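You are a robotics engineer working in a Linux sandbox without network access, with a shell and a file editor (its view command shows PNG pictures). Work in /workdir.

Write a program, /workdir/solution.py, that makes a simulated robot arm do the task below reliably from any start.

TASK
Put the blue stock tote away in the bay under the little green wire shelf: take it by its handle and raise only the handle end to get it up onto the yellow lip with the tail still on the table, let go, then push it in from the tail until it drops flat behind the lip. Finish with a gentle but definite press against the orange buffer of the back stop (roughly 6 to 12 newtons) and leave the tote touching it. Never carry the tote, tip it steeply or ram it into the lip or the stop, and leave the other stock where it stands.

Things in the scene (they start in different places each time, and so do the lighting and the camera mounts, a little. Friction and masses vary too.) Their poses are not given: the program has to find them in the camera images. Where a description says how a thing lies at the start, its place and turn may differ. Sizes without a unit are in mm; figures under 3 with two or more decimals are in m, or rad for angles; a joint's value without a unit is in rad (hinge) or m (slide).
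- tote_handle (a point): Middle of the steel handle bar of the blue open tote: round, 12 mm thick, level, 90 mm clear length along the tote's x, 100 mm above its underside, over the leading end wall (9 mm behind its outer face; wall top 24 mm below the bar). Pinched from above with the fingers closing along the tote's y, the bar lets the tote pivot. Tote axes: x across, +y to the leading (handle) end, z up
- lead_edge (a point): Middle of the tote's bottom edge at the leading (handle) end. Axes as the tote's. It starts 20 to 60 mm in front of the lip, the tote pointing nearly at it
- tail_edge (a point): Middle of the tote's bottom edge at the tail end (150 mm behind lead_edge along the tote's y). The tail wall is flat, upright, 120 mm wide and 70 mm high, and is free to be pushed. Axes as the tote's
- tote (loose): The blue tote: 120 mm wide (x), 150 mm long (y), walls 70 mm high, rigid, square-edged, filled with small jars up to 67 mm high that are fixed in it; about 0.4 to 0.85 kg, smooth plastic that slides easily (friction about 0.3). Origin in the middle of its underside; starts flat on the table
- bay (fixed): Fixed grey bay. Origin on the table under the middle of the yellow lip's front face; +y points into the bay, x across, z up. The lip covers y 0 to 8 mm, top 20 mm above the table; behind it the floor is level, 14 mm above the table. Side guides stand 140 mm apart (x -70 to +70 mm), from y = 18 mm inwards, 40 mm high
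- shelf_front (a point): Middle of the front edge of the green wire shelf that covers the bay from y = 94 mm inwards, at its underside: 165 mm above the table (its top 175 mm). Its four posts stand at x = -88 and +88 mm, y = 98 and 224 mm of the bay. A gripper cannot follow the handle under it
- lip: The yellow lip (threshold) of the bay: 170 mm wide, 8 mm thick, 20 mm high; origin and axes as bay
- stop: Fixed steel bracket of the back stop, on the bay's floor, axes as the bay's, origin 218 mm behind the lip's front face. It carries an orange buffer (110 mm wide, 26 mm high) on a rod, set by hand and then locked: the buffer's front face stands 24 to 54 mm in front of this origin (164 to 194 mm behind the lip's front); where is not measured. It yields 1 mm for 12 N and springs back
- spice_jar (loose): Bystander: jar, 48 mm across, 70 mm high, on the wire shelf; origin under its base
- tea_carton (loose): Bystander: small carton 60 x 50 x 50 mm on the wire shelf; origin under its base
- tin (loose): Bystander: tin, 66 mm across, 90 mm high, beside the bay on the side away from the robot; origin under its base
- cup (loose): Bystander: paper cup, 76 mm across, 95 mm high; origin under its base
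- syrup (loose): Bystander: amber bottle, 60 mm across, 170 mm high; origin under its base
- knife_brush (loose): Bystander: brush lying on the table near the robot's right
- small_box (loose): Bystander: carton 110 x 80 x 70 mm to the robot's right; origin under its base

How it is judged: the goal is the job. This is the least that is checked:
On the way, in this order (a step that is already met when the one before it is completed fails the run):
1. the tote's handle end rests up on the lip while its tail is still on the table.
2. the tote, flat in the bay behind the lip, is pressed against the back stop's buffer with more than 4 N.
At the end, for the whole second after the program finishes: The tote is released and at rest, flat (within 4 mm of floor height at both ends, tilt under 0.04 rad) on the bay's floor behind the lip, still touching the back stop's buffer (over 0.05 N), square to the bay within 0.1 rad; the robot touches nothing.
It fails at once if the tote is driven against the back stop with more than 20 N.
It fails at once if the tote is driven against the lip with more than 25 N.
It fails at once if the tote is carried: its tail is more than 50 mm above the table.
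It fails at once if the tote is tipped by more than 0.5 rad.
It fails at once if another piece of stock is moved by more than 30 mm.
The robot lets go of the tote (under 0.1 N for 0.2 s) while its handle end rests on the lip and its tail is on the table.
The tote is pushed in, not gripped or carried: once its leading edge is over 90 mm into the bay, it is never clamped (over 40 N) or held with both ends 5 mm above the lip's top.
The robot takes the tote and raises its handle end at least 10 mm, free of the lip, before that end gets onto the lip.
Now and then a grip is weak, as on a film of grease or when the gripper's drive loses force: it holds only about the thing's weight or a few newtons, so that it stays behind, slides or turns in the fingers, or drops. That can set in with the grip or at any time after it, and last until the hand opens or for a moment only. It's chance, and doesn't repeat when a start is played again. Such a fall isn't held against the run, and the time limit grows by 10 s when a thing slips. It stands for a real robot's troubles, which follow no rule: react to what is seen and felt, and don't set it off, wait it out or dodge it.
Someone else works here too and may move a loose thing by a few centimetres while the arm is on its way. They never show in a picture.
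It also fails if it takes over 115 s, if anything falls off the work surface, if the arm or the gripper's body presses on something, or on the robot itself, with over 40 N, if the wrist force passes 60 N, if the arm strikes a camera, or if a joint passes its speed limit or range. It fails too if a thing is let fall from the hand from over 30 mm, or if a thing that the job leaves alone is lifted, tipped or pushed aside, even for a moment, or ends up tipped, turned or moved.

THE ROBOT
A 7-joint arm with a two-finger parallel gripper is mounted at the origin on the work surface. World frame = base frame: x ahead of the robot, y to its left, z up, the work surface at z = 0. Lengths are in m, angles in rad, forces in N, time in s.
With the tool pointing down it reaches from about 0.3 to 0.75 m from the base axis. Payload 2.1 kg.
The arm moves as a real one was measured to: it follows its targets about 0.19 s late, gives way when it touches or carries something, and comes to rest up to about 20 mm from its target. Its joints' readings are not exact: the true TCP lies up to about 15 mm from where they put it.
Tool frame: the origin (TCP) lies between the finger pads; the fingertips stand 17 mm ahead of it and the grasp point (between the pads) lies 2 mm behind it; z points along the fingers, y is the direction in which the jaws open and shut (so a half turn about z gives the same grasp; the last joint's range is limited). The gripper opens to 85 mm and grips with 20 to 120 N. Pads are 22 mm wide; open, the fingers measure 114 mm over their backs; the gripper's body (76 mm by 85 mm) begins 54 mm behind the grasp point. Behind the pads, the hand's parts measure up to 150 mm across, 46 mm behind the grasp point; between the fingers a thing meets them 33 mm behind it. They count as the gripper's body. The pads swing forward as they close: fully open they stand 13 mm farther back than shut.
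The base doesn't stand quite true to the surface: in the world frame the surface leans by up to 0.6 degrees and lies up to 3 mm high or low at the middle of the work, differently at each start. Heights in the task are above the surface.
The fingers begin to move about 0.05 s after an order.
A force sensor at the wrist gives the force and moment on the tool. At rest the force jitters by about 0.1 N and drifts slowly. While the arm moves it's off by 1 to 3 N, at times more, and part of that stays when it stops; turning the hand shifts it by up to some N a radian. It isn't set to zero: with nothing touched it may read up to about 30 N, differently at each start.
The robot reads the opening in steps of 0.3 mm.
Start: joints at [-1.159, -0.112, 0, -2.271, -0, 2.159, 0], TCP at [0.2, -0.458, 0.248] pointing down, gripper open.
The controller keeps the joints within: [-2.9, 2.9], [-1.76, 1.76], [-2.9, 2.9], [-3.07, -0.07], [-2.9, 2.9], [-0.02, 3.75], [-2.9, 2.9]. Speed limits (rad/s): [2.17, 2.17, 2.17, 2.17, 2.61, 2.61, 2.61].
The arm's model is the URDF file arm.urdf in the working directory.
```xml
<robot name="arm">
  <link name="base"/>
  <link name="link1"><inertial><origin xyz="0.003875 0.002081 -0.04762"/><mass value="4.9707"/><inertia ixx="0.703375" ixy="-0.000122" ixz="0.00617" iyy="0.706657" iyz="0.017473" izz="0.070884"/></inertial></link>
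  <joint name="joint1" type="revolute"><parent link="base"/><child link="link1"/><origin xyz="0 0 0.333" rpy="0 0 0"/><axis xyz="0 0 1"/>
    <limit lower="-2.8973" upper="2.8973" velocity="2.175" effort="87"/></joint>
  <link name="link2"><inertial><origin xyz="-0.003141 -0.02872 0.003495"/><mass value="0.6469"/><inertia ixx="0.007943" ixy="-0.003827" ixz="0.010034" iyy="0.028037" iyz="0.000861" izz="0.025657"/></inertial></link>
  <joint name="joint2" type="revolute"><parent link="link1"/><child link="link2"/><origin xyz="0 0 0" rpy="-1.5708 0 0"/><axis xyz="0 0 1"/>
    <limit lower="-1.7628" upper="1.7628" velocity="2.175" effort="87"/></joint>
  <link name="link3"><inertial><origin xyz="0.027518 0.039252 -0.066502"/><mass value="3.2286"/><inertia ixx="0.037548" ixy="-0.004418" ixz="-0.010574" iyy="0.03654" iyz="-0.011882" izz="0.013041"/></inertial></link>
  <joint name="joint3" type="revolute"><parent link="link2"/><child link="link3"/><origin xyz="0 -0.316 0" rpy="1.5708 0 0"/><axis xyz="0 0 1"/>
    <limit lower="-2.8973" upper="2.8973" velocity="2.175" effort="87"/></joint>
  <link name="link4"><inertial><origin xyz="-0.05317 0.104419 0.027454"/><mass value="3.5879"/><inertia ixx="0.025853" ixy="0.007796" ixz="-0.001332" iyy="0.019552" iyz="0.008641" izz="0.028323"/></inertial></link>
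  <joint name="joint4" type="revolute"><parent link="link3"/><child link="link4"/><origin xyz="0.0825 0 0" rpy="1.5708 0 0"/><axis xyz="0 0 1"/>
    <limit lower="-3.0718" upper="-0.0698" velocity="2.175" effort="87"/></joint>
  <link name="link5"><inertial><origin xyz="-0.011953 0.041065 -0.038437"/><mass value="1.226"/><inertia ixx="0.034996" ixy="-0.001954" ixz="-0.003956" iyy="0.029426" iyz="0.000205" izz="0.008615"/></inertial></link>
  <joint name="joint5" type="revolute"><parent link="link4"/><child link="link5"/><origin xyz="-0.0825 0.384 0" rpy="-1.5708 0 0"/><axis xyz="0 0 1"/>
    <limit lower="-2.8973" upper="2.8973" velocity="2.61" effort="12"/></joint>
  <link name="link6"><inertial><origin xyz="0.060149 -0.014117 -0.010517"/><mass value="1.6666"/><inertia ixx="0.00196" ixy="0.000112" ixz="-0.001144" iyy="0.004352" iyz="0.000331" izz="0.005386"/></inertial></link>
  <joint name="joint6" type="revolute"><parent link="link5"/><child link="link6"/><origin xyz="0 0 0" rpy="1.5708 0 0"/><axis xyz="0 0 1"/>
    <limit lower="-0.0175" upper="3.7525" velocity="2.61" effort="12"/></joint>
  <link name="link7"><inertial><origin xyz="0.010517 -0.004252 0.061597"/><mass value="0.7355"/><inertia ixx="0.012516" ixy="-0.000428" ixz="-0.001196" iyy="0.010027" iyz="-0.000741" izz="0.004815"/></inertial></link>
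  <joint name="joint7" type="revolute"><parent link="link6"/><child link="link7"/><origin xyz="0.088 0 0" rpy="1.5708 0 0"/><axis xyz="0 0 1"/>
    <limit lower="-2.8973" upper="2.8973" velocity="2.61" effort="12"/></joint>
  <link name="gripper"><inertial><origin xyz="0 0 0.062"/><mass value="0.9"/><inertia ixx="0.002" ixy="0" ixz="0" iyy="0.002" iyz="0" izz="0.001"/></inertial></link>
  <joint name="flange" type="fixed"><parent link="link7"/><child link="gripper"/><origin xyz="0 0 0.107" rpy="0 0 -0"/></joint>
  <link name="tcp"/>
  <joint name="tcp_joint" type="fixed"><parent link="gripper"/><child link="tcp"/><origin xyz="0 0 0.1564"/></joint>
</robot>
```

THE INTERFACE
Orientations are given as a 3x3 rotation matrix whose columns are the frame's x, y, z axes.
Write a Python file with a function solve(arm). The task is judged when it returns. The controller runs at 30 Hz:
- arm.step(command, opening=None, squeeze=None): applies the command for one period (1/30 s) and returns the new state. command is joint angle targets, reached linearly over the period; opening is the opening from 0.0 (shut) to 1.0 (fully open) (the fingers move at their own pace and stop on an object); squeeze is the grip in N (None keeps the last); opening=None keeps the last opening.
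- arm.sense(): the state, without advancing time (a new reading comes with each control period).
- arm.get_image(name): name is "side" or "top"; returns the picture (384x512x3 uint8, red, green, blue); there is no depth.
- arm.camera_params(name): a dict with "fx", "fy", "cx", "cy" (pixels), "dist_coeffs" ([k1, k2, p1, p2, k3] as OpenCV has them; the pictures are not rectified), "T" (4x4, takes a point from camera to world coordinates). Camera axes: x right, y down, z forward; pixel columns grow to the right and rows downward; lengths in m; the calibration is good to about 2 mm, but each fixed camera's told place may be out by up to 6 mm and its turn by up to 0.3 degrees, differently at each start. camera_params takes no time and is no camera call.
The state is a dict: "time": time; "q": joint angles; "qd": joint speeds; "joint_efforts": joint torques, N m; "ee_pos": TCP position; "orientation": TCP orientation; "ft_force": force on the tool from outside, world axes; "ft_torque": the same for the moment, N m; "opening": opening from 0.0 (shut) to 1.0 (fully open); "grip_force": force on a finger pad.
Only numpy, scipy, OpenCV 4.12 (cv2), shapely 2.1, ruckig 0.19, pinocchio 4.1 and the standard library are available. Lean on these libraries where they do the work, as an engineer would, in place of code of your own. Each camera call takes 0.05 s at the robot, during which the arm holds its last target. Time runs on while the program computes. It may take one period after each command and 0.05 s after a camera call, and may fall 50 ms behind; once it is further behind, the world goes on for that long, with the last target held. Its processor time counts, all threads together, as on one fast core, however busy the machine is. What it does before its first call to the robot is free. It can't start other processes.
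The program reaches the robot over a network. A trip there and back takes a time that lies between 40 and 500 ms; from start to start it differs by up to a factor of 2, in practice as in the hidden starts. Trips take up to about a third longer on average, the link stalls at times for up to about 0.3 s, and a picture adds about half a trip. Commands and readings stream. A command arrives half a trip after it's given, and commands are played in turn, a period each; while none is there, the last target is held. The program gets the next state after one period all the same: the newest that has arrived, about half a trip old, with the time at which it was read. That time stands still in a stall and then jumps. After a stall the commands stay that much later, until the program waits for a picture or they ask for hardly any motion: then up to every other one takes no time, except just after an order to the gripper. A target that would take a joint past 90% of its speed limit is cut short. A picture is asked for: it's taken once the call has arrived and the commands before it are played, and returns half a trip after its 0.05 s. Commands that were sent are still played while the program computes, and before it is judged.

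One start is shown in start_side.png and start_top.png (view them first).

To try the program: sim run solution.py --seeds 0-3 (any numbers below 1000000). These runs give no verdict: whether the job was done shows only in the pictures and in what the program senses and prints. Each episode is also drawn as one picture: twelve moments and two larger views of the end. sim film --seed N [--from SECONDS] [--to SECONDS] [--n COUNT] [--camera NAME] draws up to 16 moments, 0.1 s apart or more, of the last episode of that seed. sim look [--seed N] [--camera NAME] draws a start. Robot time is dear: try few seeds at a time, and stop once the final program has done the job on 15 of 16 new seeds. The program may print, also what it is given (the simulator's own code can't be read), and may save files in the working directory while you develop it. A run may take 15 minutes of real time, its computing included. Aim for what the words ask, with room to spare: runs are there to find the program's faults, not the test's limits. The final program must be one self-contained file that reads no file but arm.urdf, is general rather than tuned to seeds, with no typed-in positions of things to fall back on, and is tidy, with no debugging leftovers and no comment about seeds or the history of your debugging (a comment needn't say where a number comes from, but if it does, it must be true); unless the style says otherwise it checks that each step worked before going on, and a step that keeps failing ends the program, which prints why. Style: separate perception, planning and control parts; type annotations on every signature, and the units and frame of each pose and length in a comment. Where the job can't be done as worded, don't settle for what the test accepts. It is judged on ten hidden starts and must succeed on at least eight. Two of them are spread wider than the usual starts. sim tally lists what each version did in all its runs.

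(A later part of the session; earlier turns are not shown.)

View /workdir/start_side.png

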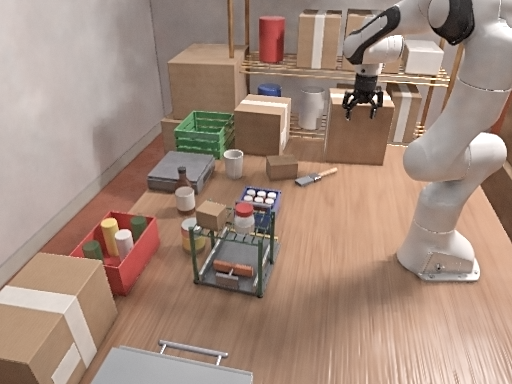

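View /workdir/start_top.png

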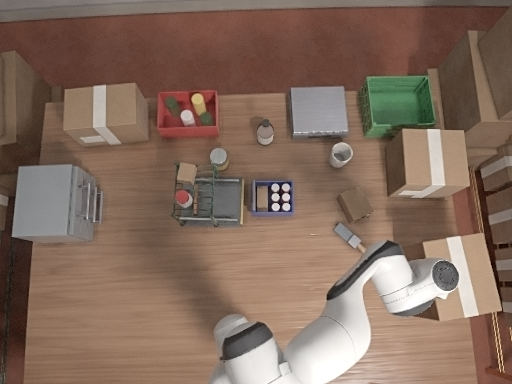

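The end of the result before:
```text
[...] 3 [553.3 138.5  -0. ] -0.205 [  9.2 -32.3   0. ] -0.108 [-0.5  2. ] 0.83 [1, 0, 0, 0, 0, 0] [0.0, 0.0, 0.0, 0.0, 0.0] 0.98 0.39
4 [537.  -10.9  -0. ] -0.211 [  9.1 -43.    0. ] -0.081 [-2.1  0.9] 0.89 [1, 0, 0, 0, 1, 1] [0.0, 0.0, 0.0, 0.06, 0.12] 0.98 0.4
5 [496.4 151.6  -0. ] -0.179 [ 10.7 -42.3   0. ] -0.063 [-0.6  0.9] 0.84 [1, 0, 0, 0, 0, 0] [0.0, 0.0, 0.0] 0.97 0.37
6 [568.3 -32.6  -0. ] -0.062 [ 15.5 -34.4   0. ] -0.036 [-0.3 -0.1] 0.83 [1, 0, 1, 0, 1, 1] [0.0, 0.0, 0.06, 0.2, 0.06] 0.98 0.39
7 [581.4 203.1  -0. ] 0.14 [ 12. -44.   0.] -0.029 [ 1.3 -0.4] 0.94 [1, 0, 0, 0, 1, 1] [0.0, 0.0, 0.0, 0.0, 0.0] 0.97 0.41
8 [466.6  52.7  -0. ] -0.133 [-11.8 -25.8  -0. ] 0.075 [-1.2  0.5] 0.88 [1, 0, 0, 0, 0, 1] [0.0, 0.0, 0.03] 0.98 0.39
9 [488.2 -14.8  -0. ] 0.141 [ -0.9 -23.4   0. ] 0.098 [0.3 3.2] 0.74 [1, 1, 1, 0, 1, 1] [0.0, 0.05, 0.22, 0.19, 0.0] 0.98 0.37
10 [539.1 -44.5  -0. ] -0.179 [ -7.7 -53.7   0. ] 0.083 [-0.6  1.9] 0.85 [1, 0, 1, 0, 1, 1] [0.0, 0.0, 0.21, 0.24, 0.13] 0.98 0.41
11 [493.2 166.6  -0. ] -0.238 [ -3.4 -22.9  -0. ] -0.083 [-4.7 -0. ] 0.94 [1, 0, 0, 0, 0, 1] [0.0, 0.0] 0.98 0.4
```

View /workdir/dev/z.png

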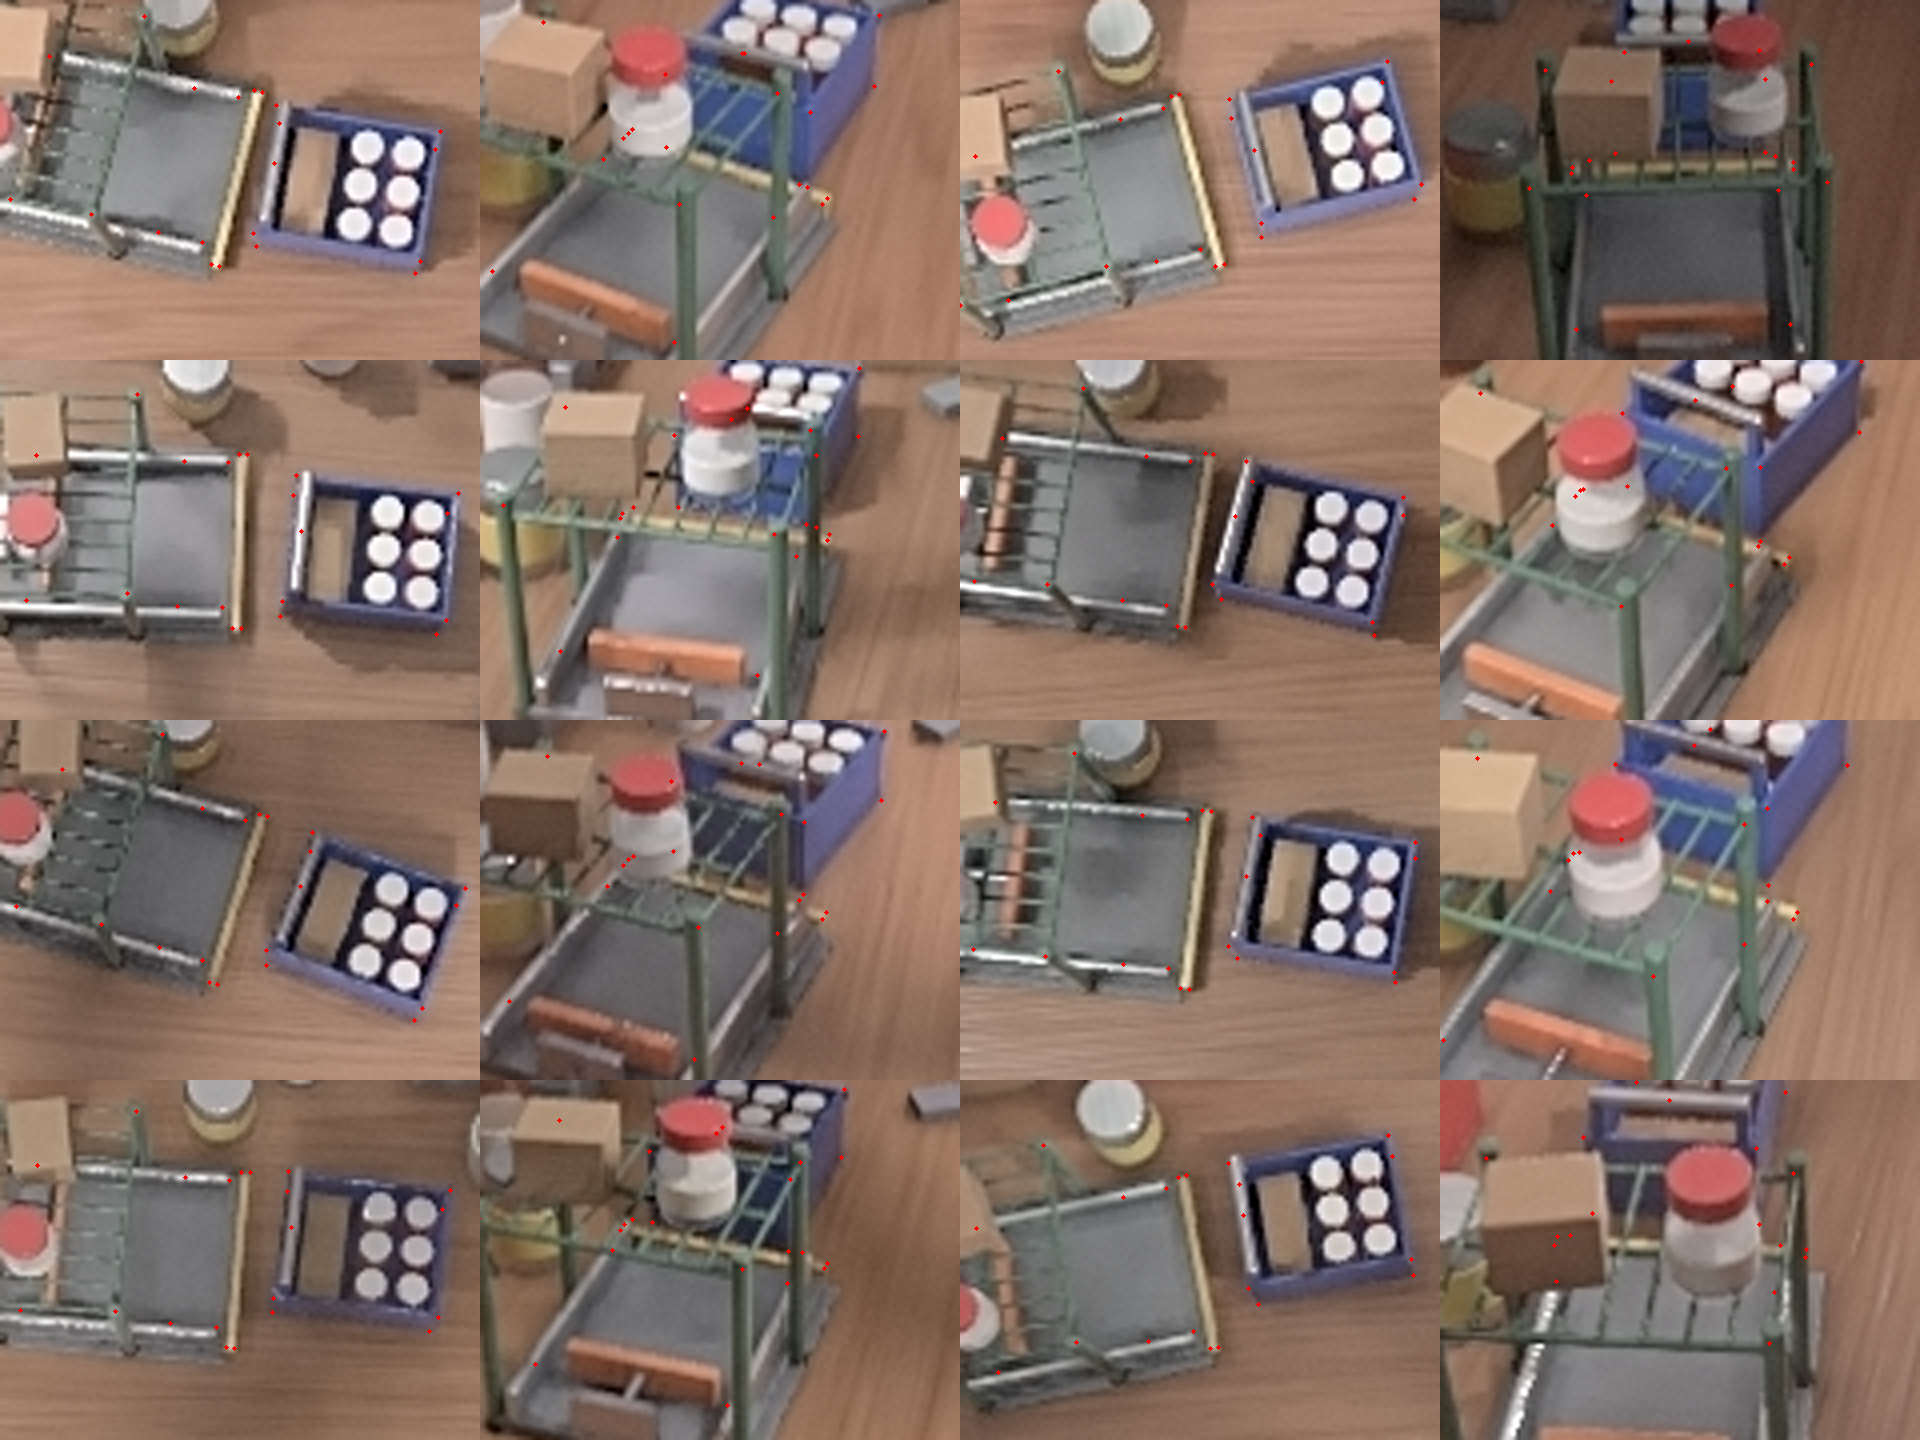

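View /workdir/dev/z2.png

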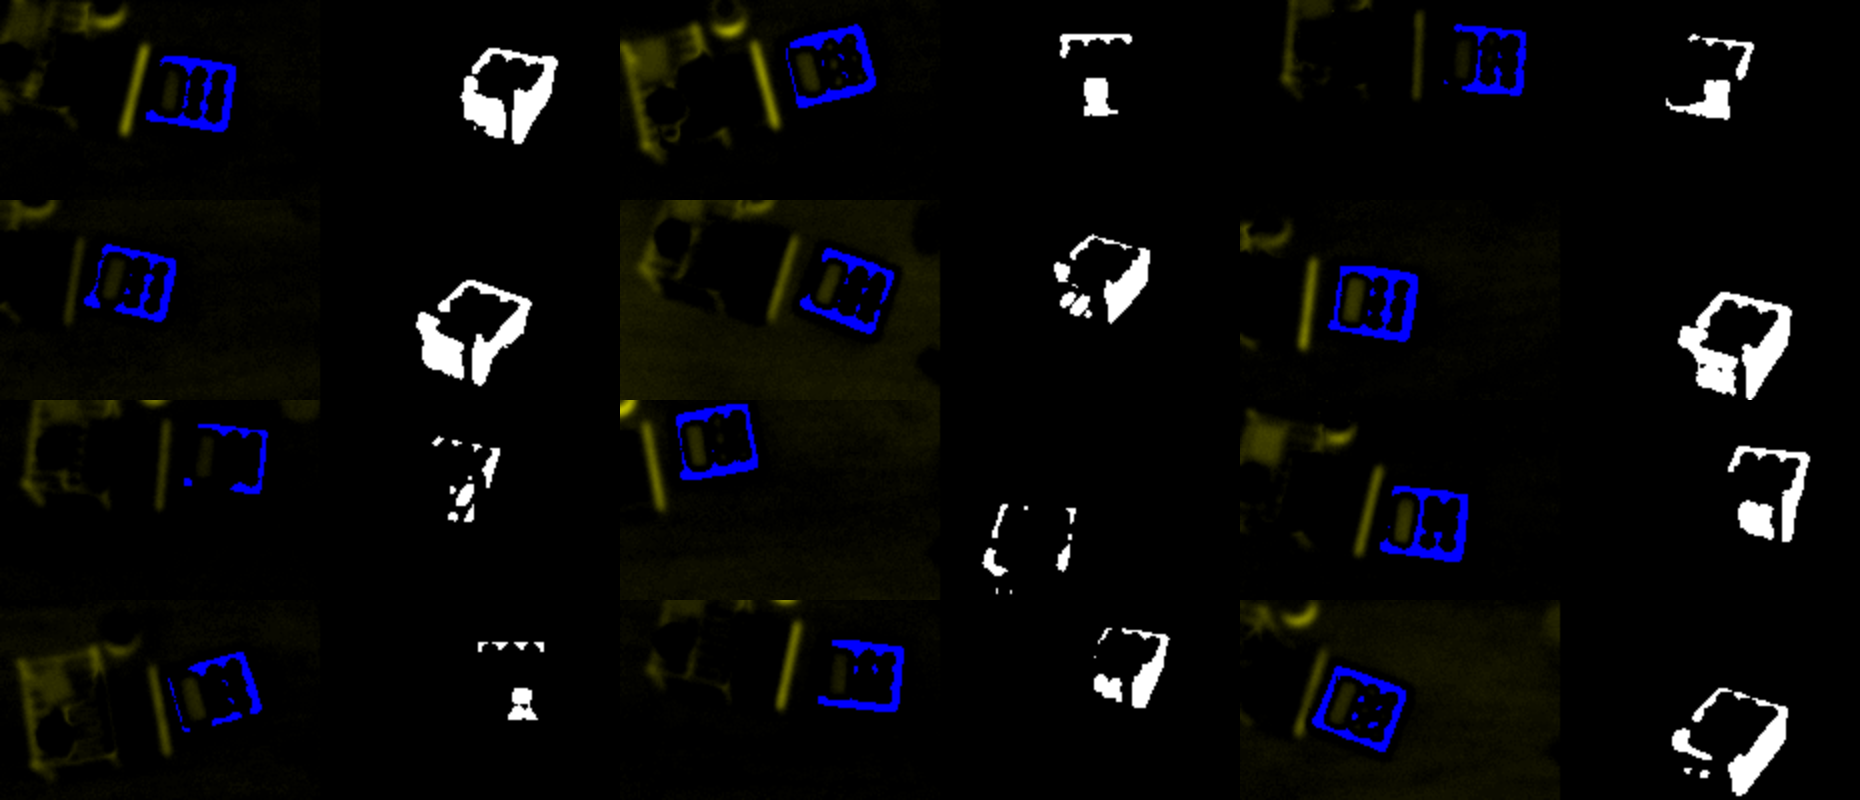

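```bash
cd /workdir; python3 - <<'E'
s=open('solution.py').read()
s=s.replace('''    return (image[..., 2] - image[..., :2].max(axis=-1)) / (image.mean(axis=-1) + 25)
''','''    """Excess of blue over red and green, once the tint of the picture's whitest things is taken out."""
    white = whiteness(image)
    tint = np.median(image[white >= np.percentile(white, 96)], axis=0)
    balanced = image * tint.mean() / tint
    return (balanced[..., 2] - balanced[..., :2].max(axis=-1)) / (balanced.mean(axis=-1) + 25)
''').replace("blueness(image) > 0.09","blueness(image) > 0.12").replace("within > 100","within > 40")
open('solution.py','w').write(s)
E
python3 dev/t2.py | grep FAIL; cp dev/z.png dev/z2.png; python3 dev/t1.py
cat > dev/tail.py <<'E'

# ---- development logging
import pickle as _pk, time as _tm, traceback as _tb
np.set_printoptions(precision=1,suppress=True,linewidth=200)
_L=dict(log=[],ims=[],ev=[]); _J=[]
def _wrap(name):
    f=getattr(Job,name)
    def g(self,*a):
        if not _J: _J.append(self)
        _L['ev'].append((len(_L['log']),name))
        try: return f(self,*a)
        finally:
            if hasattr(self,'bay') and name in('survey','sight_hand','look_again'): print(f"{self.control.state['time']:.1f} {name}: lead",lead_edge(self.tote,self.bay)*1e3,"yaw %.3f"%yaw_of(self.bay.inverse()*self.tote),"off",self.control.offset*1e3,"bay",self.bay.translation[:2]*1e3,"%.2f"%yaw_of(self.bay))
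    setattr(Job,name,g)
for _n in "survey feel_table sight_hand look_again take_handle swing_onto_lip set_down push_over_lip press_home back_off".split(): _wrap(_n)
_st=Controller.step
def _step(self,*a,**k):
    _st(self,*a,**k); _L['log'].append(dict(self.state,target=self.target.homogeneous,tool=self.tool.homogeneous,trim=self.trim,dir=self.direction))
Controller.step=_step
_pic=Job.picture
def _p(self,n):
    im=_pic(self,n); _L['ims'].append((len(_L['log']),n,im.astype(np.uint8))); return im
Job.picture=_p
_solve=solve
def solve(arm):
    try: _solve(arm)
    finally:
        j=_J[0]; _L.update(bay=j.bay.homogeneous if hasattr(j,'bay') else None,shift=j.side.shift,cp={n:arm.camera_params(n) for n in("top","side")},off=j.control.offset)
        fn="dev/r%d.pkl"%(abs(_L['cp']['top']['T'][0,3])*1e9%1e5); _pk.dump(_L,open(fn,"wb")); print(fn)
E
cat > dev/run.sh <<'E'
cd /workdir; cat solution.py dev/tail.py $2 > dev/logged.py; sim run dev/logged.py --seeds $1
E
cat > dev/show.py <<'E'
import sys,pickle; sys.path.insert(0,'.')
from solution import *
np.set_printoptions(precision=1,suppress=True,linewidth=200,floatmode='fixed')
L=pickle.load(open(sys.argv[1],'rb')); B=Pose(L['bay']); ev=dict(L['ev']); f0=L['log'][0]['ft_force']; st=int(sys.argv[2]); a,b=(map(float,sys.argv[3:5]) if len(sys.argv)>3 else (0,999))
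for i,s in enumerate(L['log']):
    if not a<s['time']<b: continue
    if i in ev: print('--',ev[i])
    if i%st==0:
        t,m=B.inverse()*Pose(s['target']),B.inverse()*Pose(s['tool'])
        print("%.1f"%s['time'],m.translation*1e3,'e',(m.translation-t.translation)*1e3,(pin.log3(m.rotation@t.rotation.T)*1e3).astype(int),'F',(s['ft_force']-f0)@B.rotation,'tr',(s['trim'][:3]@B.rotation*1e3).round().astype(int),"%.1f %.0f"%(s['opening']*85,s['grip_force']))
E
bash dev/run.sh 0; python3 dev/show.py $(ls -t dev/r*.pkl|head -1) 12
```

```text
0 [518.6  22.3  -0. ] -0.247 [  3.7 -24.1   0. ] 0.057 [1.9 1.5] 0.82 [1, 0, 0, 0, 0, 1] [0.0, 0.0, 0.0, 0.03, 0.14] 0.98 0.47
1 [527.1  20.8  -0. ] 0.223 [ -5.8 -42.    0. ] -0.017 [-0.5 -1. ] 0.72 [1, 1, 0, 0, 1, 1] [0.0, 0.0, 0.0, 0.02, 0.0] 0.97 0.47
2 [562.4 -29.6  -0. ] 0.039 [ -8.4 -41.   -0. ] -0.077 [-0.1  0.3] 0.68 [1, 0, 1, 0, 0, 0] [0.0, 0.0, 0.15, 0.2, 0.03] 0.98 0.47
3 [553.3 138.4  -0. ] -0.205 [  9.2 -32.3   0. ] -0.108 [-0.5  2. ] 0.83 [1, 0, 0, 0, 0, 0] [0.0, 0.0, 0.0, 0.0, 0.0] 0.98 0.47
4 [537.  -10.9  -0. ] -0.211 [  9.1 -43.    0. ] -0.081 [-2.1  0.9] 0.89 [1, 0, 0, 0, 1, 1] [0.0, 0.0, 0.0, 0.06, 0.12] 0.98 0.47
5 [496.4 151.6  -0. ] -0.179 [ 10.7 -42.3   0. ] -0.063 [-0.6  0.9] 0.84 [1, 0, 0, 0, 0, 0] [0.0, 0.0, 0.0] 0.97 0.48
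6 [568.3 -32.6  -0. ] -0.062 [ 15.5 -34.3   0. ] -0.035 [-0.3 -0.1] 0.83 [1, 0, 1, 0, 1, 1] [0.0, 0.0, 0.06, 0.2, 0.06] 0.98 0.46
7 [581.4 203.1  -0. ] 0.14 [ 12. -44.   0.] -0.029 [ 1.3 -0.4] 0.94 [1, 0, 0, 0, 1, 1] [0.0, 0.0, 0.0, 0.0, 0.0] 0.97 0.46
8 [466.6  52.7  -0. ] -0.133 [-11.8 -25.8   0. ] 0.075 [-1.2  0.5] 0.88 [1, 0, 0, 0, 0, 1] [0.0, 0.0, 0.03] 0.98 0.43
9 [488.  -14.8  -0. ] 0.141 [ -0.7 -23.4   0. ] 0.098 [0.3 3.2] 0.74 [1, 1, 1, 0, 1, 1] [0.0, 0.05, 0.22, 0.19, 0.0] 0.98 0.45
10 [539.1 -44.5  -0. ] -0.179 [ -7.7 -53.7   0. ] 0.083 [-0.6  1.9] 0.85 [1, 0, 1, 0, 1, 1] [0.0, 0.0, 0.21, 0.24, 0.13] 0.98 0.46
11 [493.2 166.6  -0. ] -0.238 [ -3.4 -22.9  -0. ] -0.083 [-4.7 -0. ] 0.94 [1, 0, 0, 0, 0, 1] [0.0, 0.0] 0.98 0.47
seed 0: ran (81.78 s, 1.21 s of it while the program computed)
  peaks (forces smoothed over 0.04 s; joint_speed as a share of its limit): {'wrist_N': 22.8, 'joint_speed': 0.48}
  printed:
    0.0 survey: lead [  3.7 -24.1   0. ] yaw 0.057 off [0. 0. 0.] bay [518.6  22.3] -0.25
    14.7 sight_hand: lead [  3.7 -24.1   0. ] yaw 0.057 off [  2.9 -13.8  -5.4] bay [518.6  22.3] -0.25
    40.2 look_again: lead [ 3.6 -4.7 -0. ] yaw 0.027 off [  2.9 -13.8  -5.4] bay [518.6  22.3] -0.25
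    Trying again: the handle slipped, or the tote caught on something.
    53.4 look_again: lead [ 5.1 -0.5  0. ] yaw 0.004 off [  2.9 -13.8  -5.4] bay [518.6  22.3] -0.25
    Trying again: the handle slipped, or the tote caught on something.
    66.3 look_again: lead [ 5.5 -0.5  0. ] yaw 0.004 off [  2.9 -13.8  -5.4] bay [518.6  22.3] -0.25
    Trying again: the handle slipped, or the tote caught on something.
    79.4 look_again: lead [ 5.9 -0.5  0. ] yaw 0.005 off [  2.9 -13.8  -5.4] bay [518.6  22.3] -0.25
    Giving up: the handle slipped, or the tote caught on something.
    dev/r87254.pkl
seed 0 drawn, picture: /workdir/pics/film_14_0.png
1 run
-- feel_table
1.2 [-191.7 -543.5  246.2] e [-0.0 -0.0  0.0] [0 0 0] F [0.0 0.0 0.0] tr [0 0 0] 85.0 0
1.7 [-191.8 -543.3  246.0] e [ -2.8 -34.2   4.2] [ 0  0 28] F [ 0.2 -0.2  0.2] tr [0 0 0] 60.1 0
2.1 [-185.1 -508.9  238.5] e [ -3.8 -97.2   9.2] [13  2 77] F [ 0.1 -0.9  0.2] tr [0 0 0] 0.6 0
2.4 [-173.6 -416.8  229.8] e [  -0.0 -104.0   13.1] [15  4 94] F [ 0.2  0.2 -0.9] tr [0 0 0] 0.0 0
2.9 [-168.7 -306.2  216.9] e [ -2.9 -92.4  12.8] [12  5 88] F [ 0.5 -0.8  0.4] tr [0 0 0] 0.0 0
3.2 [-164.9 -213.1  205.5] e [ -6.3 -91.5  13.2] [ 6  4 86] F [ 1.0 -0.5 -0.4] tr [0 0 0] 0.0 0
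3.7 [-160.0 -118.2  193.5] e [ -2.9 -14.9   3.6] [-5  0 21] F [-0.3  0.5 -0.8] tr [0 0 0] 0.0 0
4.1 [-159.3 -101.3  190.4] e [-2.2  2.0 30.5] [-7 -1  3] F [0.4 0.2 0.7] tr [0 0 0] 0.0 0
4.5 [-158.8 -104.7  163.9] e [-1.6 -1.4 63.9] [-13 -12   0] F [ 0.7  0.8 -0.3] tr [1 0 0] 0.0 0
4.9 [-159.5 -109.2  102.9] e [-2.4 -5.9 53.2] [-24 -10   1] F [ 1.0 -0.3  0.3] tr [1 0 0] 0.0 0
5.2 [-160.5 -109.5   54.4] e [-3.4 -6.2  9.4] [-22  -2   3] F [ 0.8 -1.2 -0.1] tr [1 0 0] 0.0 0
5.7 [-162.4 -106.9   44.1] e [-5.3 -3.6 -0.9] [-7  3  0] F [0.6 0.2 0.0] tr [2 0 0] 0.0 0
6.1 [-161.3 -106.1   44.6] e [-4.2 -2.8 -0.4] [-7  1  0] F [0.5 0.1 0.0] tr [3 2 1] 0.0 0
6.5 [-159.4 -105.6   45.5] e [-2.3 -2.3  0.5] [-7 -1  0] F [ 0.2 -0.1  0.1] tr [5 2 1] 0.0 0
6.9 [-158.3 -105.2   46.0] e [-1.2 -1.8  1.0] [-6 -3  0] F [0.3 0.1 0.1] tr [5 3 0] 0.0 0
7.3 [-157.7 -104.3   45.7] e [-0.6 -1.0  3.9] [-4 -2  0] F [ 0.1  0.2 -0.1] tr [5 4 0] 0.0 0
7.7 [-157.1 -103.7   43.4] e [-0.0 -0.4  6.4] [-4  0  1] F [ 0.2  0.1 -0.2] tr [6 4 0] 0.0 0
8.0 [-154.6 -102.5   39.5] e [2.6 0.8 7.3] [0 0 1] F [0.2 0.1 0.0] tr [5 4 0] 0.0 0
8.5 [-151.1 -101.5   35.1] e [6.0 1.9 7.7] [5 1 0] F [ 0.2 -0.1  0.2] tr [4 3 0] 0.0 0
8.8 [-151.9 -101.5   30.6] e [5.2 1.8 8.0] [5 1 0] F [ 0.2  0.1 -0.0] tr [2 3 0] 0.0 0
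9.2 [-152.8 -102.2   26.2] e [4.3 1.1 8.4] [2 1 0] F [ 0.3 -0.1 -0.1] tr [0 2 0] 0.0 0
9.6 [-153.9 -102.8   22.4] e [2.2 0.4 5.3] [-3 -1  1] F [-4.2  0.0 15.2] tr [-1  2  0] 0.0 7
-- sight_hand
10.1 [-153.9 -102.5   17.3] e [-0.1  0.4 -2.7] [-1  0 -4] F [ 0.4  0.2 -0.3] tr [-2  2  0] 0.0 0
10.5 [-155.5 -101.2   20.9] e [ -1.7   1.7 -46.1] [ 17   7 -10] F [ 0.4  0.5 -0.9] tr [-2  1  0] 0.0 0
10.9 [-156.1  -99.4   61.4] e [ -2.3   3.5 -58.6] [28 19 -7] F [ 0.0 -1.0 -0.5] tr [-2  1  0] 0.0 0
11.2 [-154.3 -100.0  119.0] e [-0.5  2.9 -8.0] [10  3  0] F [0.5 0.5 1.0] tr [-2  1  0] 0.0 0
11.7 [-155.2 -100.8  131.0] e [-1.4  2.1  4.0] [ 4 -4  2] F [ 0.4 -0.0  0.1] tr [-2  1 -1] 34.2 0
12.0 [-155.3 -100.9  131.0] e [-1.5  2.0  4.0] [ 4 -4  1] F [0.5 0.1 0.1] tr [-1  0 -2] 84.8 0
12.5 [-155.3 -100.9  131.0] e [-1.5  2.0  4.0] [ 4 -4  1] F [ 0.4  0.2 -0.1] tr [-1 -1 -4] 85.0 0
12.9 [-155.3 -100.9  131.0] e [-1.5  2.0  4.0] [ 4 -4  1] F [ 0.5  0.2 -0.1] tr [ 0 -1 -5] 85.0 0
13.2 [-155.4 -100.9  130.8] e [-1.6  2.1  3.8] [ 4 -3  1] F [ 0.5  0.2 -0.0] tr [ 0 -2 -7] 85.0 0
13.7 [-156.2 -100.6  129.5] e [-2.4  2.4  2.5] [6 0 1] F [ 0.3 -0.0 -0.1] tr [ 1 -3 -8] 85.0 0
14.1 [-156.9 -100.2  128.3] e [-3.1  2.7  1.3] [7 4 1] F [0.3 0.3 0.3] tr [ 2 -4 -9] 85.0 0
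-- take_handle
14.8 [-151.3 -113.5  127.3] e [-3.6  2.1  0.3] [8 7 0] F [0.4 0.1 0.1] tr [ 3 -5 -9] 85.0 0
15.2 [-151.3 -113.7  127.3] e [ -3.6   2.0 -35.3] [8 7 0] F [ 0.4 -0.0  0.3] tr [ 4 -6 -9] 67.9 0
15.6 [-144.8 -119.7  152.2] e [  2.9  -4.0 -37.8] [-3 10  8] F [ 0.5 -1.0 -0.1] tr [ 5 -6 -9] 67.9 0
16.0 [-142.8 -121.2  184.3] e [-14.9 -16.3  -5.7] [ -15   -6 -166] F [0.2 0.2 0.3] tr [ 5 -6 -9] 67.9 0
16.4 [-124.2 -111.5  185.6] e [-51.9 -36.8  -4.4] [ -27  -20 -454] F [-1.5 -1.6  0.9] tr [ 4 -4 -8] 67.9 0
16.8 [-75.0 -82.1 186.3] e [-58.6 -37.8  -3.7] [ -14  -16 -522] F [-0.2  0.4  0.1] tr [ 4 -4 -8] 67.9 0
17.2 [-22.4 -52.4 185.9] e [-26.5 -19.3  -4.1] [  -9  -10 -238] F [-0.0 -0.8  0.2] tr [ 4 -4 -8] 67.9 0
17.6 [  6.5 -37.3 180.6] e [ 2.3 -4.2 -9.4] [ -4   2 -20] F [-0.8 -0.0 -0.4] tr [ 4 -4 -8] 67.9 0
18.0 [  7.4 -36.9 180.8] e [ 3.2 -3.9 -9.2] [-4  4 -9] F [-1.1 -0.3  0.1] tr [ 3 -3 -5] 67.9 0
18.4 [  7.8 -35.8 182.0] e [ 3.6 -2.7 -8.0] [-5  4 -5] F [-0.9 -0.7  0.4] tr [ 1 -2 -2] 67.9 0
18.8 [  8.2 -34.7 183.3] e [ 4.0 -1.6 -6.7] [-5  4 -1] F [-0.9 -0.5  0.2] tr [ 0 -1  1] 67.9 0
19.2 [  8.4 -34.0 184.1] e [ 4.2 -0.9 -5.9] [-5  4  1] F [-0.9 -0.5  0.1] tr [-2  0  3] 67.9 0
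20.0 [  8.0 -33.8 187.4] e [ 3.8 -0.8 -0.5] [-6  2  2] F [-0.8 -0.4  0.1] tr [-3  0  4] 67.9 0
20.4 [  7.0 -34.1 186.1] e [ 2.8 -1.0 14.1] [-6  0  2] F [-0.9 -0.4  0.5] tr [-4  0  5] 67.9 0
20.8 [  0.7 -35.0 173.4] e [-3.5 -1.9 19.4] [-5 -4  0] F [-1.0 -0.5  0.5] tr [-4  1  5] 67.9 0
21.2 [ -1.7 -34.0 157.9] e [-5.8 -1.0 21.9] [ 1 -6 -2] F [-0.0 -0.4  0.2] tr [-2  1  5] 67.9 0
21.6 [ -0.3 -32.8 141.3] e [-4.4  0.3 23.3] [ 7 -2 -4] F [-0.8 -0.0  0.3] tr [-1  2  5] 67.9 0
22.0 [  1.9 -32.6 122.3] e [-2.3  0.4 21.0] [ 5  0 -3] F [-1.2 -0.2  0.6] tr [1 1 5] 67.9 0
22.4 [  3.0 -32.7 105.8] e [-1.1  0.4  7.8] [ 3  0 -1] F [-0.9  0.1 -0.0] tr [1 1 5] 67.9 0
22.8 [  3.2 -32.7 102.5] e [-1.0  0.3  4.5] [ 2  1 -1] F [-0.9 -0.1  0.1] tr [2 1 5] 67.9 0
23.2 [  3.4 -33.0 102.5] e [-0.8  0.1  4.5] [1 0 0] F [-0.9 -0.3  0.2] tr [2 1 4] 67.9 0
23.6 [  3.6 -33.1 101.4] e [-0.6 -0.0  3.4] [0 0 0] F [-0.7 -0.3  0.1] tr [2 1 2] 67.9 0
24.0 [  3.7 -33.1  99.7] e [-0.5 -0.1  1.7] [0 0 0] F [-1.0 -0.4  0.0] tr [2 1 1] 67.9 0
24.4 [  3.7 -33.1  98.9] e [-0.5 -0.1  0.9] [0 0 0] F [-0.7 -0.5  0.3] tr [3 1 1] 67.9 0
25.2 [  3.8 -33.1  98.5] e [-0.4 -0.1  0.5] [0 0 0] F [-0.9 -0.4  0.2] tr [3 1 1] 59.8 0
25.6 [  5.1 -37.1  98.3] e [ 1.0 -4.1  0.3] [-4 -2 -1] F [-1.0 -5.9  3.1] tr [3 1 0] 31.7 2
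26.0 [  5.7 -38.2  98.2] e [ 1.5 -5.1  0.2] [-6 -4  0] F [-1.0 -2.3  3.0] tr [2 3 0] 10.9 29
-- swing_onto_lip
26.4 [  5.7 -38.2  98.2] e [ 1.5 -4.8 -0.1] [-9 -4  0] F [-0.9 -2.7  3.0] tr [2 5 0] 10.9 29
26.8 [  5.5 -37.8  98.2] e [ 1.1 -0.0 -5.1] [-54  -6  -2] F [-0.5 -3.3  2.4] tr [1 7 0] 10.9 29
27.2 [  3.6 -32.3  98.3] e [-1.1  9.7 -9.8] [-54   3   0] F [-0.8 -1.4 -2.2] tr [1 7 1] 10.9 29
27.6 [  4.4 -35.9 103.3] e [ -0.6  11.7 -11.2] [-57   6   0] F [-1.2 -0.6 -1.6] tr [1 6 1] 10.9 29
28.0 [  4.4 -41.7 110.2] e [ -0.9  11.5 -10.6] [-68   3   0] F [-1.1 -0.6 -1.5] tr [1 5 1] 10.9 29
28.4 [  4.8 -47.7 116.6] e [ -0.9  11.0 -10.3] [-80   0   0] F [-1.4 -0.3 -1.3] tr [1 4 1] 10.9 29
28.8 [  4.9 -54.3 123.1] e [-0.8  5.8 -5.5] [-45   0   0] F [-1.9 -0.6 -0.8] tr [1 4 1] 10.9 29
29.2 [  4.9 -56.8 125.3] e [-0.8  3.5 -3.4] [-28   0   0] F [-1.7 -0.8 -1.4] tr [2 4 1] 10.9 29
29.6 [  4.9 -57.2 125.6] e [-0.8  3.1 -3.1] [-26   0   0] F [-1.9 -0.4 -1.6] tr [2 3 2] 10.9 29
30.0 [  4.9 -58.0 126.3] e [-0.8  2.3 -2.4] [-19   0   0] F [-1.9 -0.0 -1.6] tr [2 2 3] 10.9 29
-- set_down
30.9 [  5.0 -59.6 127.7] e [-0.8  0.6 -1.0] [-8  0  0] F [-2.0 -0.4 -1.3] tr [2 1 4] 10.9 29
31.3 [  5.0 -59.6 127.7] e [-0.6 -1.3  0.8] [8 1 0] F [-1.9 -0.3 -1.3] tr [3 1 4] 10.9 29
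31.6 [  4.8 -58.4 126.7] e [-0.6 -4.6  4.0] [29  2  1] F [-1.7 -0.3 -1.5] tr [3 1 4] 10.9 29
32.0 [  4.6 -53.8 122.6] e [-0.6 -3.4  3.2] [21  0  1] F [-1.2 -0.3 -1.9] tr [3 1 4] 10.9 29
32.4 [  4.6 -51.4 120.5] e [-0.3 -5.6  5.3] [40  1  0] F [-1.3 -0.7 -1.6] tr [4 1 4] 10.9 29
32.8 [  4.5 -46.8 115.9] e [-0.1 -5.5  5.1] [42  1  0] F [-0.9 -0.7 -1.9] tr [4 1 4] 10.9 29
33.2 [  4.3 -42.4 111.3] e [-0.1 -5.6  4.7] [42  1  1] F [-0.6 -0.5 -2.3] tr [4 2 4] 10.9 29
33.7 [  4.5 -38.0 106.3] e [ 0.3 -4.8  3.1] [33  4  0] F [-0.7 -1.0 -2.4] tr [4 2 4] 10.9 29
34.0 [  4.6 -34.6 102.3] e [ 0.4 -1.6 -0.6] [4 2 0] F [-0.7 -1.4 -2.5] tr [4 2 4] 10.9 29
34.4 [  4.8 -33.8 101.8] e [ 0.7 -0.8  1.8] [ 0  1 -2] F [-1.1 -1.3 -2.8] tr [4 2 4] 10.9 29
34.9 [  5.0 -32.9 100.7] e [0.8 0.1 4.1] [ 0  1 -1] F [-1.4 -0.6 -2.0] tr [3 3 4] 10.9 29
35.2 [  5.0 -31.5  98.8] e [0.9 1.5 6.1] [ 1  0 -1] F [-1.2 -0.2 -1.1] tr [3 2 4] 10.9 29
35.6 [  5.0 -31.1  98.2] e [0.1 0.2 0.7] [ 0 -2 -1] F [-3.2 -0.7  4.2] tr [3 2 4] 10.9 30
36.1 [  4.9 -31.0  98.4] e [-0.1  0.1  0.1] [ 0 -2 -1] F [-0.9 -1.4 -1.9] tr [3 1 4] 10.9 29
36.4 [  7.9 -29.1 101.7] e [3.0 2.0 3.5] [ 4 -5 -3] F [-1.0 -0.4  0.1] tr [2 1 4] 29.8 0
36.9 [  7.5 -29.2 101.5] e [2.5 1.9 3.3] [ 3 -3 -3] F [-1.1 -0.5  0.4] tr [1 0 4] 46.9 0
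-- look_again
37.2 [  6.9 -29.3 101.4] e [1.9 1.8 0.8] [ 3 -1 -3] F [-1.0 -0.5  0.2] tr [ 0 -1  4] 46.9 0
37.6 [  6.1 -29.6 102.7] e [  1.1   1.5 -35.5] [2 0 0] F [-1.1 -0.8 -0.1] tr [ 0 -1  3] 46.9 0
38.0 [  6.1 -29.8 134.5] e [  1.1   1.3 -47.9] [2 3 6] F [-2.0 -0.2  0.1] tr [ 0 -1  3] 46.9 0
38.4 [  5.3 -31.8 182.9] e [ 0.3 -0.3 -7.1] [ 0 -2  8] F [-0.5 -1.4  0.9] tr [ 0 -1  3] 46.9 0
38.8 [  3.9 -32.4 194.1] e [-2.3 38.7  4.1] [-52 -72 278] F [-0.8  0.1 -0.0] tr [ 0 -1  2] 46.9 0
39.2 [  3.8 -65.5 192.6] e [-4.6 74.0  2.6] [ -98 -135  526] F [-1.9  1.7 -0.3] tr [ 0 -1  2] 46.9 0
39.7 [   6.7 -136.0  191.9] e [-3.8 72.0  1.9] [-100 -142  539] F [0.3 0.5 0.8] tr [ 0 -1  2] 46.9 0
40.1 [   8.7 -204.1  191.8] e [-3.4 53.0  1.8] [ -77 -110  404] F [-0.1  1.2  0.3] tr [ 0 -1  2] 46.9 0
-- take_handle
41.2 [  10.8 -263.4  191.1] e [-1.3 -6.6  1.1] [  2   0 -11] F [0.5 0.1 0.5] tr [ 0 -1  2] 49.1 0
41.6 [  10.9 -259.0  190.1] e [  0.6 -56.0   0.1] [  71   74 -325] F [ 0.7 -1.2  0.3] tr [ 0 -1  1] 67.9 0
42.0 [  12.5 -201.4  188.5] e [  4.7 -72.8  -1.5] [  97  109 -459] F [ 1.1 -1.2 -0.0] tr [ 0 -1  1] 67.9 0
42.5 [   9.6 -120.5  189.8] e [  4.4 -66.4  -0.2] [  93  102 -449] F [-0.7 -0.9 -0.4] tr [ 0 -1  1] 67.9 0
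42.9 [  5.9 -48.0 190.1] e [  2.0 -34.0   0.1] [  47   52 -241] F [-0.2  1.3 -0.4] tr [ 0 -1  1] 67.9 0
43.6 [  2.7 -10.6 189.4] e [-1.1  3.1 -0.6] [-1  1  1] F [-1.1 -0.1  0.2] tr [ 0 -1  1] 67.9 0
44.0 [  2.8 -10.7 189.4] e [-1.0  3.1  4.4] [-1  1  2] F [-0.9 -0.5  0.3] tr [ 1 -1  2] 67.9 0
44.4 [  2.3 -11.0 187.0] e [-1.5  2.7 19.5] [-1 -1  2] F [-1.5  0.7  0.3] tr [ 1 -2  2] 67.9 0
44.8 [  2.9 -16.1 170.3] e [-0.9 -2.4 20.8] [-1 -2 -2] F [-1.1 -0.1 -0.3] tr [ 2 -3  2] 67.9 0
45.2 [  3.6 -16.9 152.5] e [-0.2 -3.2 21.0] [ 0 -1 -2] F [-1.3 -0.9  0.5] tr [ 2 -2  2] 67.9 0
45.6 [  3.9 -16.5 138.1] e [ 0.1 -2.7 24.6] [ 0  0 -1] F [-1.1 -1.3  0.2] tr [2 0 2] 67.9 0
46.0 [  4.0 -15.2 117.9] e [ 0.2 -1.4 18.9] [0 0 0] F [-0.4 -0.3  0.1] tr [2 0 2] 67.9 0
46.4 [  3.9 -14.3 101.3] e [ 0.1 -0.6  3.3] [0 0 0] F [-0.7  0.3 -0.5] tr [2 1 2] 67.9 0
47.1 [  4.0 -13.7  98.7] e [0.2 0.1 0.7] [0 0 0] F [-1.0 -0.3  0.3] tr [2 1 2] 67.9 0
47.5 [  4.1 -13.7  98.7] e [0.3 0.1 0.7] [0 0 0] F [-0.8 -0.3  0.3] tr [2 1 1] 47.2 0
47.9 [  6.2 -22.0  98.4] e [ 2.4 -8.3  0.4] [-8 -2 -4] F [-3.8 -8.6  7.7] tr [1 2 1] 19.9 4
48.3 [  6.8 -26.1  98.2] e [  3.0 -12.3   0.2] [-12  -2  -8] F [-3.0 -7.2  5.4] tr [0 6 1] 10.9 29
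-- swing_onto_lip
48.8 [  6.8 -26.0  98.2] e [ 0.0 -0.0 -0.0] [-12  -2  -8] F [-2.5 -8.0  5.3] tr [-1 10  1] 10.9 29
-- set_down
49.1 [  6.7 -26.5  98.2] e [-0.1 -0.4  0.0] [2 1 0] F [-0.6 -4.3  0.5] tr [-1 12  1] 10.9 29
49.5 [  5.1 -19.3  98.4] e [-1.7  6.8  0.2] [11  3  4] F [-1.1 -0.4  0.5] tr [-1 12  1] 28.6 0
49.9 [  4.9 -18.9  98.4] e [-1.8  7.2  0.2] [11  3  5] F [-0.8 -0.4  0.1] tr [-1  9  1] 46.9 0
-- look_again
50.3 [  5.0 -18.9  98.4] e [-1.8  7.2 -0.5] [11  3  5] F [-0.8 -0.4  0.2] tr [0 7 1] 46.9 0
50.7 [  4.9 -19.0  98.7] e [ -1.9   7.1 -31.5] [11  3  5] F [-0.8 -0.2  0.1] tr [1 4 1] 46.9 0
51.1 [  8.8 -20.6 124.0] e [  2.0   5.5 -52.8] [4 2 3] F [-1.5  0.0 -0.3] tr [1 2 1] 46.9 0
51.5 [  8.8 -22.2 170.9] e [  2.0   3.9 -19.1] [-1  0  0] F [-1.0  0.0 -0.2] tr [1 2 1] 46.9 0
51.9 [  7.5 -23.2 192.2] e [ 0.6 30.4  2.2] [-47 -49 200] F [-1.0 -0.3 -0.1] tr [1 2 1] 46.9 0
52.3 [  5.5 -45.7 190.6] e [-1.7 72.3  0.6] [-109 -114  495] F [-1.3  1.1  0.8] tr [1 1 0] 46.9 0
52.7 [   7.1 -113.7  190.5] e [-0.3 69.2  0.5] [-115 -125  527] F [0.4 1.0 0.5] tr [1 1 0] 46.9 0
53.1 [   7.2 -178.1  190.3] e [-0.4 57.6  0.3] [ -97 -108  439] F [0.6 1.3 1.3] tr [1 1 0] 46.9 0
-- take_handle
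54.3 [   7.0 -241.5  189.9] e [-0.6 -2.1 -0.1] [-1 -3  0] F [0.8 0.0 0.6] tr [1 1 0] 46.9 0
54.7 [   7.0 -238.7  189.3] e [ -0.2 -40.2  -0.7] [  55   57 -256] F [-0.2 -0.5  0.9] tr [1 2 0] 67.9 0
55.1 [   8.6 -195.6  187.5] e [  2.3 -68.0  -2.5] [  97  107 -457] F [-0.8 -0.9  1.1] tr [1 2 0] 67.9 0
55.5 [   8.4 -120.5  188.8] e [  2.8 -63.8  -1.2] [  96  104 -459] F [ 0.9 -0.9  1.7] tr [1 2 0] 67.9 0
55.9 [  6.8 -48.1 189.1] e [  1.7 -37.6  -0.9] [  57   62 -288] F [ 0.2 -0.2 -0.0] tr [1 2 0] 67.9 0
56.7 [  4.1  -4.3 189.2] e [-1.0  5.2 -0.8] [-3  0  4] F [-0.7 -0.5  0.3] tr [1 2 0] 67.9 0
57.1 [  4.1  -4.4 189.2] e [-1.0  5.2  4.2] [-3  0  5] F [-1.0 -0.3  0.3] tr [1 1 1] 67.9 0
57.5 [  3.7  -4.9 185.3] e [-1.4  4.6 17.8] [-2 -2  4] F [-0.3 -0.3  0.8] tr [ 2 -1  1] 67.9 0
57.9 [  4.7 -10.5 167.3] e [-0.4 -1.0 17.8] [-2 -1 -2] F [-1.0 -0.3  0.4] tr [ 2 -2  1] 67.9 0
58.3 [  5.2 -11.5 149.8] e [ 0.2 -2.0 18.3] [-1  0 -1] F [-0.8 -0.3  0.9] tr [ 2 -1  1] 67.9 0
58.7 [  5.4 -11.3 132.3] e [ 0.3 -1.8 18.8] [0 0 0] F [-1.3 -0.0  0.1] tr [2 0 1] 67.9 0
59.1 [  5.4 -10.9 113.6] e [ 0.3 -1.3 14.6] [0 0 0] F [-0.6 -0.5  0.6] tr [2 0 1] 67.9 0
59.5 [  5.3 -10.2  99.4] e [ 0.2 -0.7  1.4] [0 1 0] F [-1.1 -0.7  0.4] tr [2 0 1] 67.9 0
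60.2 [ 5.4 -9.7 97.8] e [ 0.3 -0.1 -0.2] [0 0 0] F [-0.7 -0.1  0.2] tr [2 1 1] 61.2 0
60.6 [  6.5 -14.8  97.6] e [ 1.5 -5.3 -0.4] [-5  0 -2] F [-1.7 -4.4  3.8] tr [1 1 1] 34.8 2
61.0 [  8.1 -23.9  97.2] e [  3.0 -14.3  -0.8] [-15  -1  -7] F [-2.8 -8.1  5.2] tr [1 5 1] 10.9 29
-- swing_onto_lip
61.5 [  8.1 -23.8  97.2] e [  2.4 -11.4  -0.6] [-15  -1  -7] F [-2.3 -8.7  5.2] tr [-1 10  1] 10.9 29
-- set_down
61.9 [  8.1 -23.9  97.2] e [ 0.0 -0.3  0.0] [-9  0  1] F [-1.8 -6.9  3.2] tr [-1 14  2] 10.9 29
62.2 [  7.9 -24.9  97.0] e [-0.1 -1.3 -0.2] [4 3 1] F [ 0.8 -3.6 -1.3] tr [-1 15  2] 14.9 2
62.6 [  7.0 -17.3  97.4] e [-1.0  6.3  0.2] [13  1  5] F [-0.7 -0.1 -0.1] tr [-1 14  2] 31.7 0
63.0 [  6.1 -13.9  97.5] e [-1.9  9.6  0.3] [15  1 10] F [-0.9 -0.3  0.3] tr [-1 11  2] 46.9 0
-- look_again
63.5 [  6.1 -13.9  97.5] e [-1.9  9.6 -5.3] [15  1 10] F [-0.9 -0.2  0.4] tr [0 7 2] 46.9 0
63.9 [  5.8 -14.3  99.6] e [ -2.3   9.3 -45.6] [14  4  9] F [-0.9 -0.2 -1.0] tr [1 4 1] 46.9 0
64.2 [ 10.3 -17.3 134.4] e [  2.3   6.3 -51.5] [4 4 6] F [-1.2 -0.2 -0.2] tr [1 3 1] 46.9 0
64.6 [  9.5 -19.2 182.0] e [ 1.5  5.3 -8.0] [-3 -3  7] F [-1.0 -0.5  1.2] tr [1 3 1] 46.9 0
65.0 [  8.4 -21.5 192.3] e [ 0.9 45.7  2.3] [-73 -72 303] F [-1.0  0.2  0.4] tr [1 2 1] 46.9 0
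65.4 [  7.0 -59.8 190.5] e [ 0.2 72.6  0.5] [-114 -116  502] F [ 0.1  0.7 -1.0] tr [1 1 1] 46.9 0
65.8 [   7.0 -130.7  190.6] e [ 0.9 67.0  0.6] [-114 -121  504] F [0.6 0.3 1.0] tr [1 1 1] 46.9 0
66.2 [   6.5 -178.9  190.7] e [ 0.8 56.4  0.7] [-93 -98 399] F [-0.3 -1.0  0.7] tr [1 1 1] 46.9 0
-- take_handle
67.5 [   5.0 -237.4  190.2] e [-0.6 -7.3  0.2] [  5   4 -40] F [0.7 0.2 0.7] tr [1 1 1] 52.5 0
67.9 [   5.3 -226.8  188.6] e [ -0.3 -54.9  -1.4] [  77   82 -365] F [ 0.4 -1.7  0.2] tr [1 2 1] 67.9 0
68.3 [   7.8 -162.0  188.4] e [  2.2 -59.8  -1.6] [  89  100 -435] F [-1.4 -1.2 -0.2] tr [1 2 1] 67.9 0
68.7 [  7.3 -94.5 189.2] e [  1.7 -60.8  -0.8] [  93  100 -450] F [ 0.1  0.8 -0.2] tr [1 2 1] 67.9 0
69.1 [  6.0 -28.0 189.5] e [  0.5 -18.4  -0.5] [  29   33 -168] F [-1.2 -0.1  0.9] tr [1 2 1] 67.9 0
69.9 [  4.3  -4.7 189.8] e [-1.2  4.9 -0.1] [-3  0  0] F [-0.8 -0.1  0.2] tr [1 2 1] 67.9 0
70.3 [  4.3  -4.7 189.7] e [-1.2  4.9 10.2] [-3  0  0] F [-0.9 -0.2  0.4] tr [1 0 1] 67.9 0
70.7 [  4.3  -6.6 180.1] e [-1.3  2.9 18.6] [-2 -2 -2] F [-1.1  0.3 -0.0] tr [ 2 -2  1] 67.9 0
71.1 [  5.6 -11.3 161.2] e [ 0.1 -1.8 17.7] [-2  0 -7] F [-1.3 -0.4  0.0] tr [ 2 -2  1] 67.9 0
71.5 [  5.8 -11.4 144.5] e [ 0.3 -1.9 19.0] [-1  0 -5] F [-0.8  0.0  0.7] tr [ 2 -1  1] 67.9 0
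71.9 [  5.9 -11.2 126.3] e [ 0.4 -1.7 18.7] [0 0 0] F [-0.8 -0.7  0.3] tr [2 0 1] 67.9 0
72.3 [  5.8 -10.8 107.7] e [ 0.3 -1.2  9.6] [0 0 2] F [-0.4 -0.5  0.5] tr [2 0 1] 67.9 0
73.0 [ 5.8 -9.7 97.6] e [ 0.3 -0.2 -0.4] [0 1 1] F [-0.8 -0.3  0.3] tr [2 0 1] 67.9 0
73.4 [ 5.8 -9.7 97.7] e [ 0.3 -0.1 -0.3] [0 0 1] F [-0.9 -0.4  0.3] tr [2 1 1] 52.2 0
73.8 [  7.9 -19.6  97.2] e [  2.4 -10.0  -0.8] [-10  -1  -4] F [-4.4 -8.6  7.4] tr [1 2 1] 24.7 4
74.2 [  8.5 -23.9  97.1] e [  3.0 -14.4  -0.9] [-15  -1  -6] F [-3.0 -8.0  5.2] tr [0 6 1] 10.9 29
-- swing_onto_lip
74.6 [  8.5 -23.7  97.1] e [ 0.5 -2.4 -0.2] [-15  -1  -6] F [-1.7 -9.0  5.2] tr [-1 11  1] 10.9 29
-- set_down
75.0 [  8.5 -24.2  97.1] e [ 0.1 -0.6 -0.0] [-7  0  1] F [-2.7 -7.0  3.3] tr [-1 14  2] 10.9 29
75.4 [  8.4 -23.9  97.0] e [-0.1 -0.3 -0.1] [6 2 1] F [-0.1 -1.6 -0.3] tr [-1 14  2] 17.4 0
75.8 [  6.8 -14.7  97.5] e [-1.6  8.9  0.3] [16  1  6] F [-1.1 -0.2  0.6] tr [-1 13  2] 38.7 0
76.2 [  6.8 -14.4  97.5] e [-1.7  9.2  0.3] [16  1  7] F [-0.9 -0.2  0.2] tr [0 9 2] 46.9 0
-- look_again
76.6 [  6.8 -14.4  97.5] e [ -1.7   9.2 -16.4] [16  1  7] F [-1.0 -0.2  0.4] tr [0 6 1] 46.9 0
77.0 [  7.4 -15.0 104.1] e [ -1.0   8.7 -57.1] [13  5  7] F [-0.8  0.4 -0.9] tr [1 3 2] 46.9 0
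77.4 [ 10.7 -18.2 150.6] e [  2.2   5.4 -39.0] [1 2 4] F [-0.2 -0.4 -0.2] tr [1 3 2] 46.9 0
77.8 [  9.5 -19.6 189.3] e [ 1.1 11.6 -0.7] [-14 -15  54] F [-0.9 -0.3  0.5] tr [1 3 2] 46.9 0
78.2 [  8.1 -24.1 192.0] e [ 0.3 64.8  2.0] [-102 -101  435] F [-1.2  1.1  0.0] tr [1 1 1] 46.9 0
78.6 [  7.5 -72.2 190.8] e [ 0.5 81.9  0.8] [-132 -136  587] F [-1.1 -1.0  1.8] tr [1 1 1] 46.9 0
78.9 [   7.4 -121.5  190.8] e [ 1.1 96.0  0.8] [-162 -169  717] F [0.7 0.7 1.4] tr [1 1 1] 46.9 0
```

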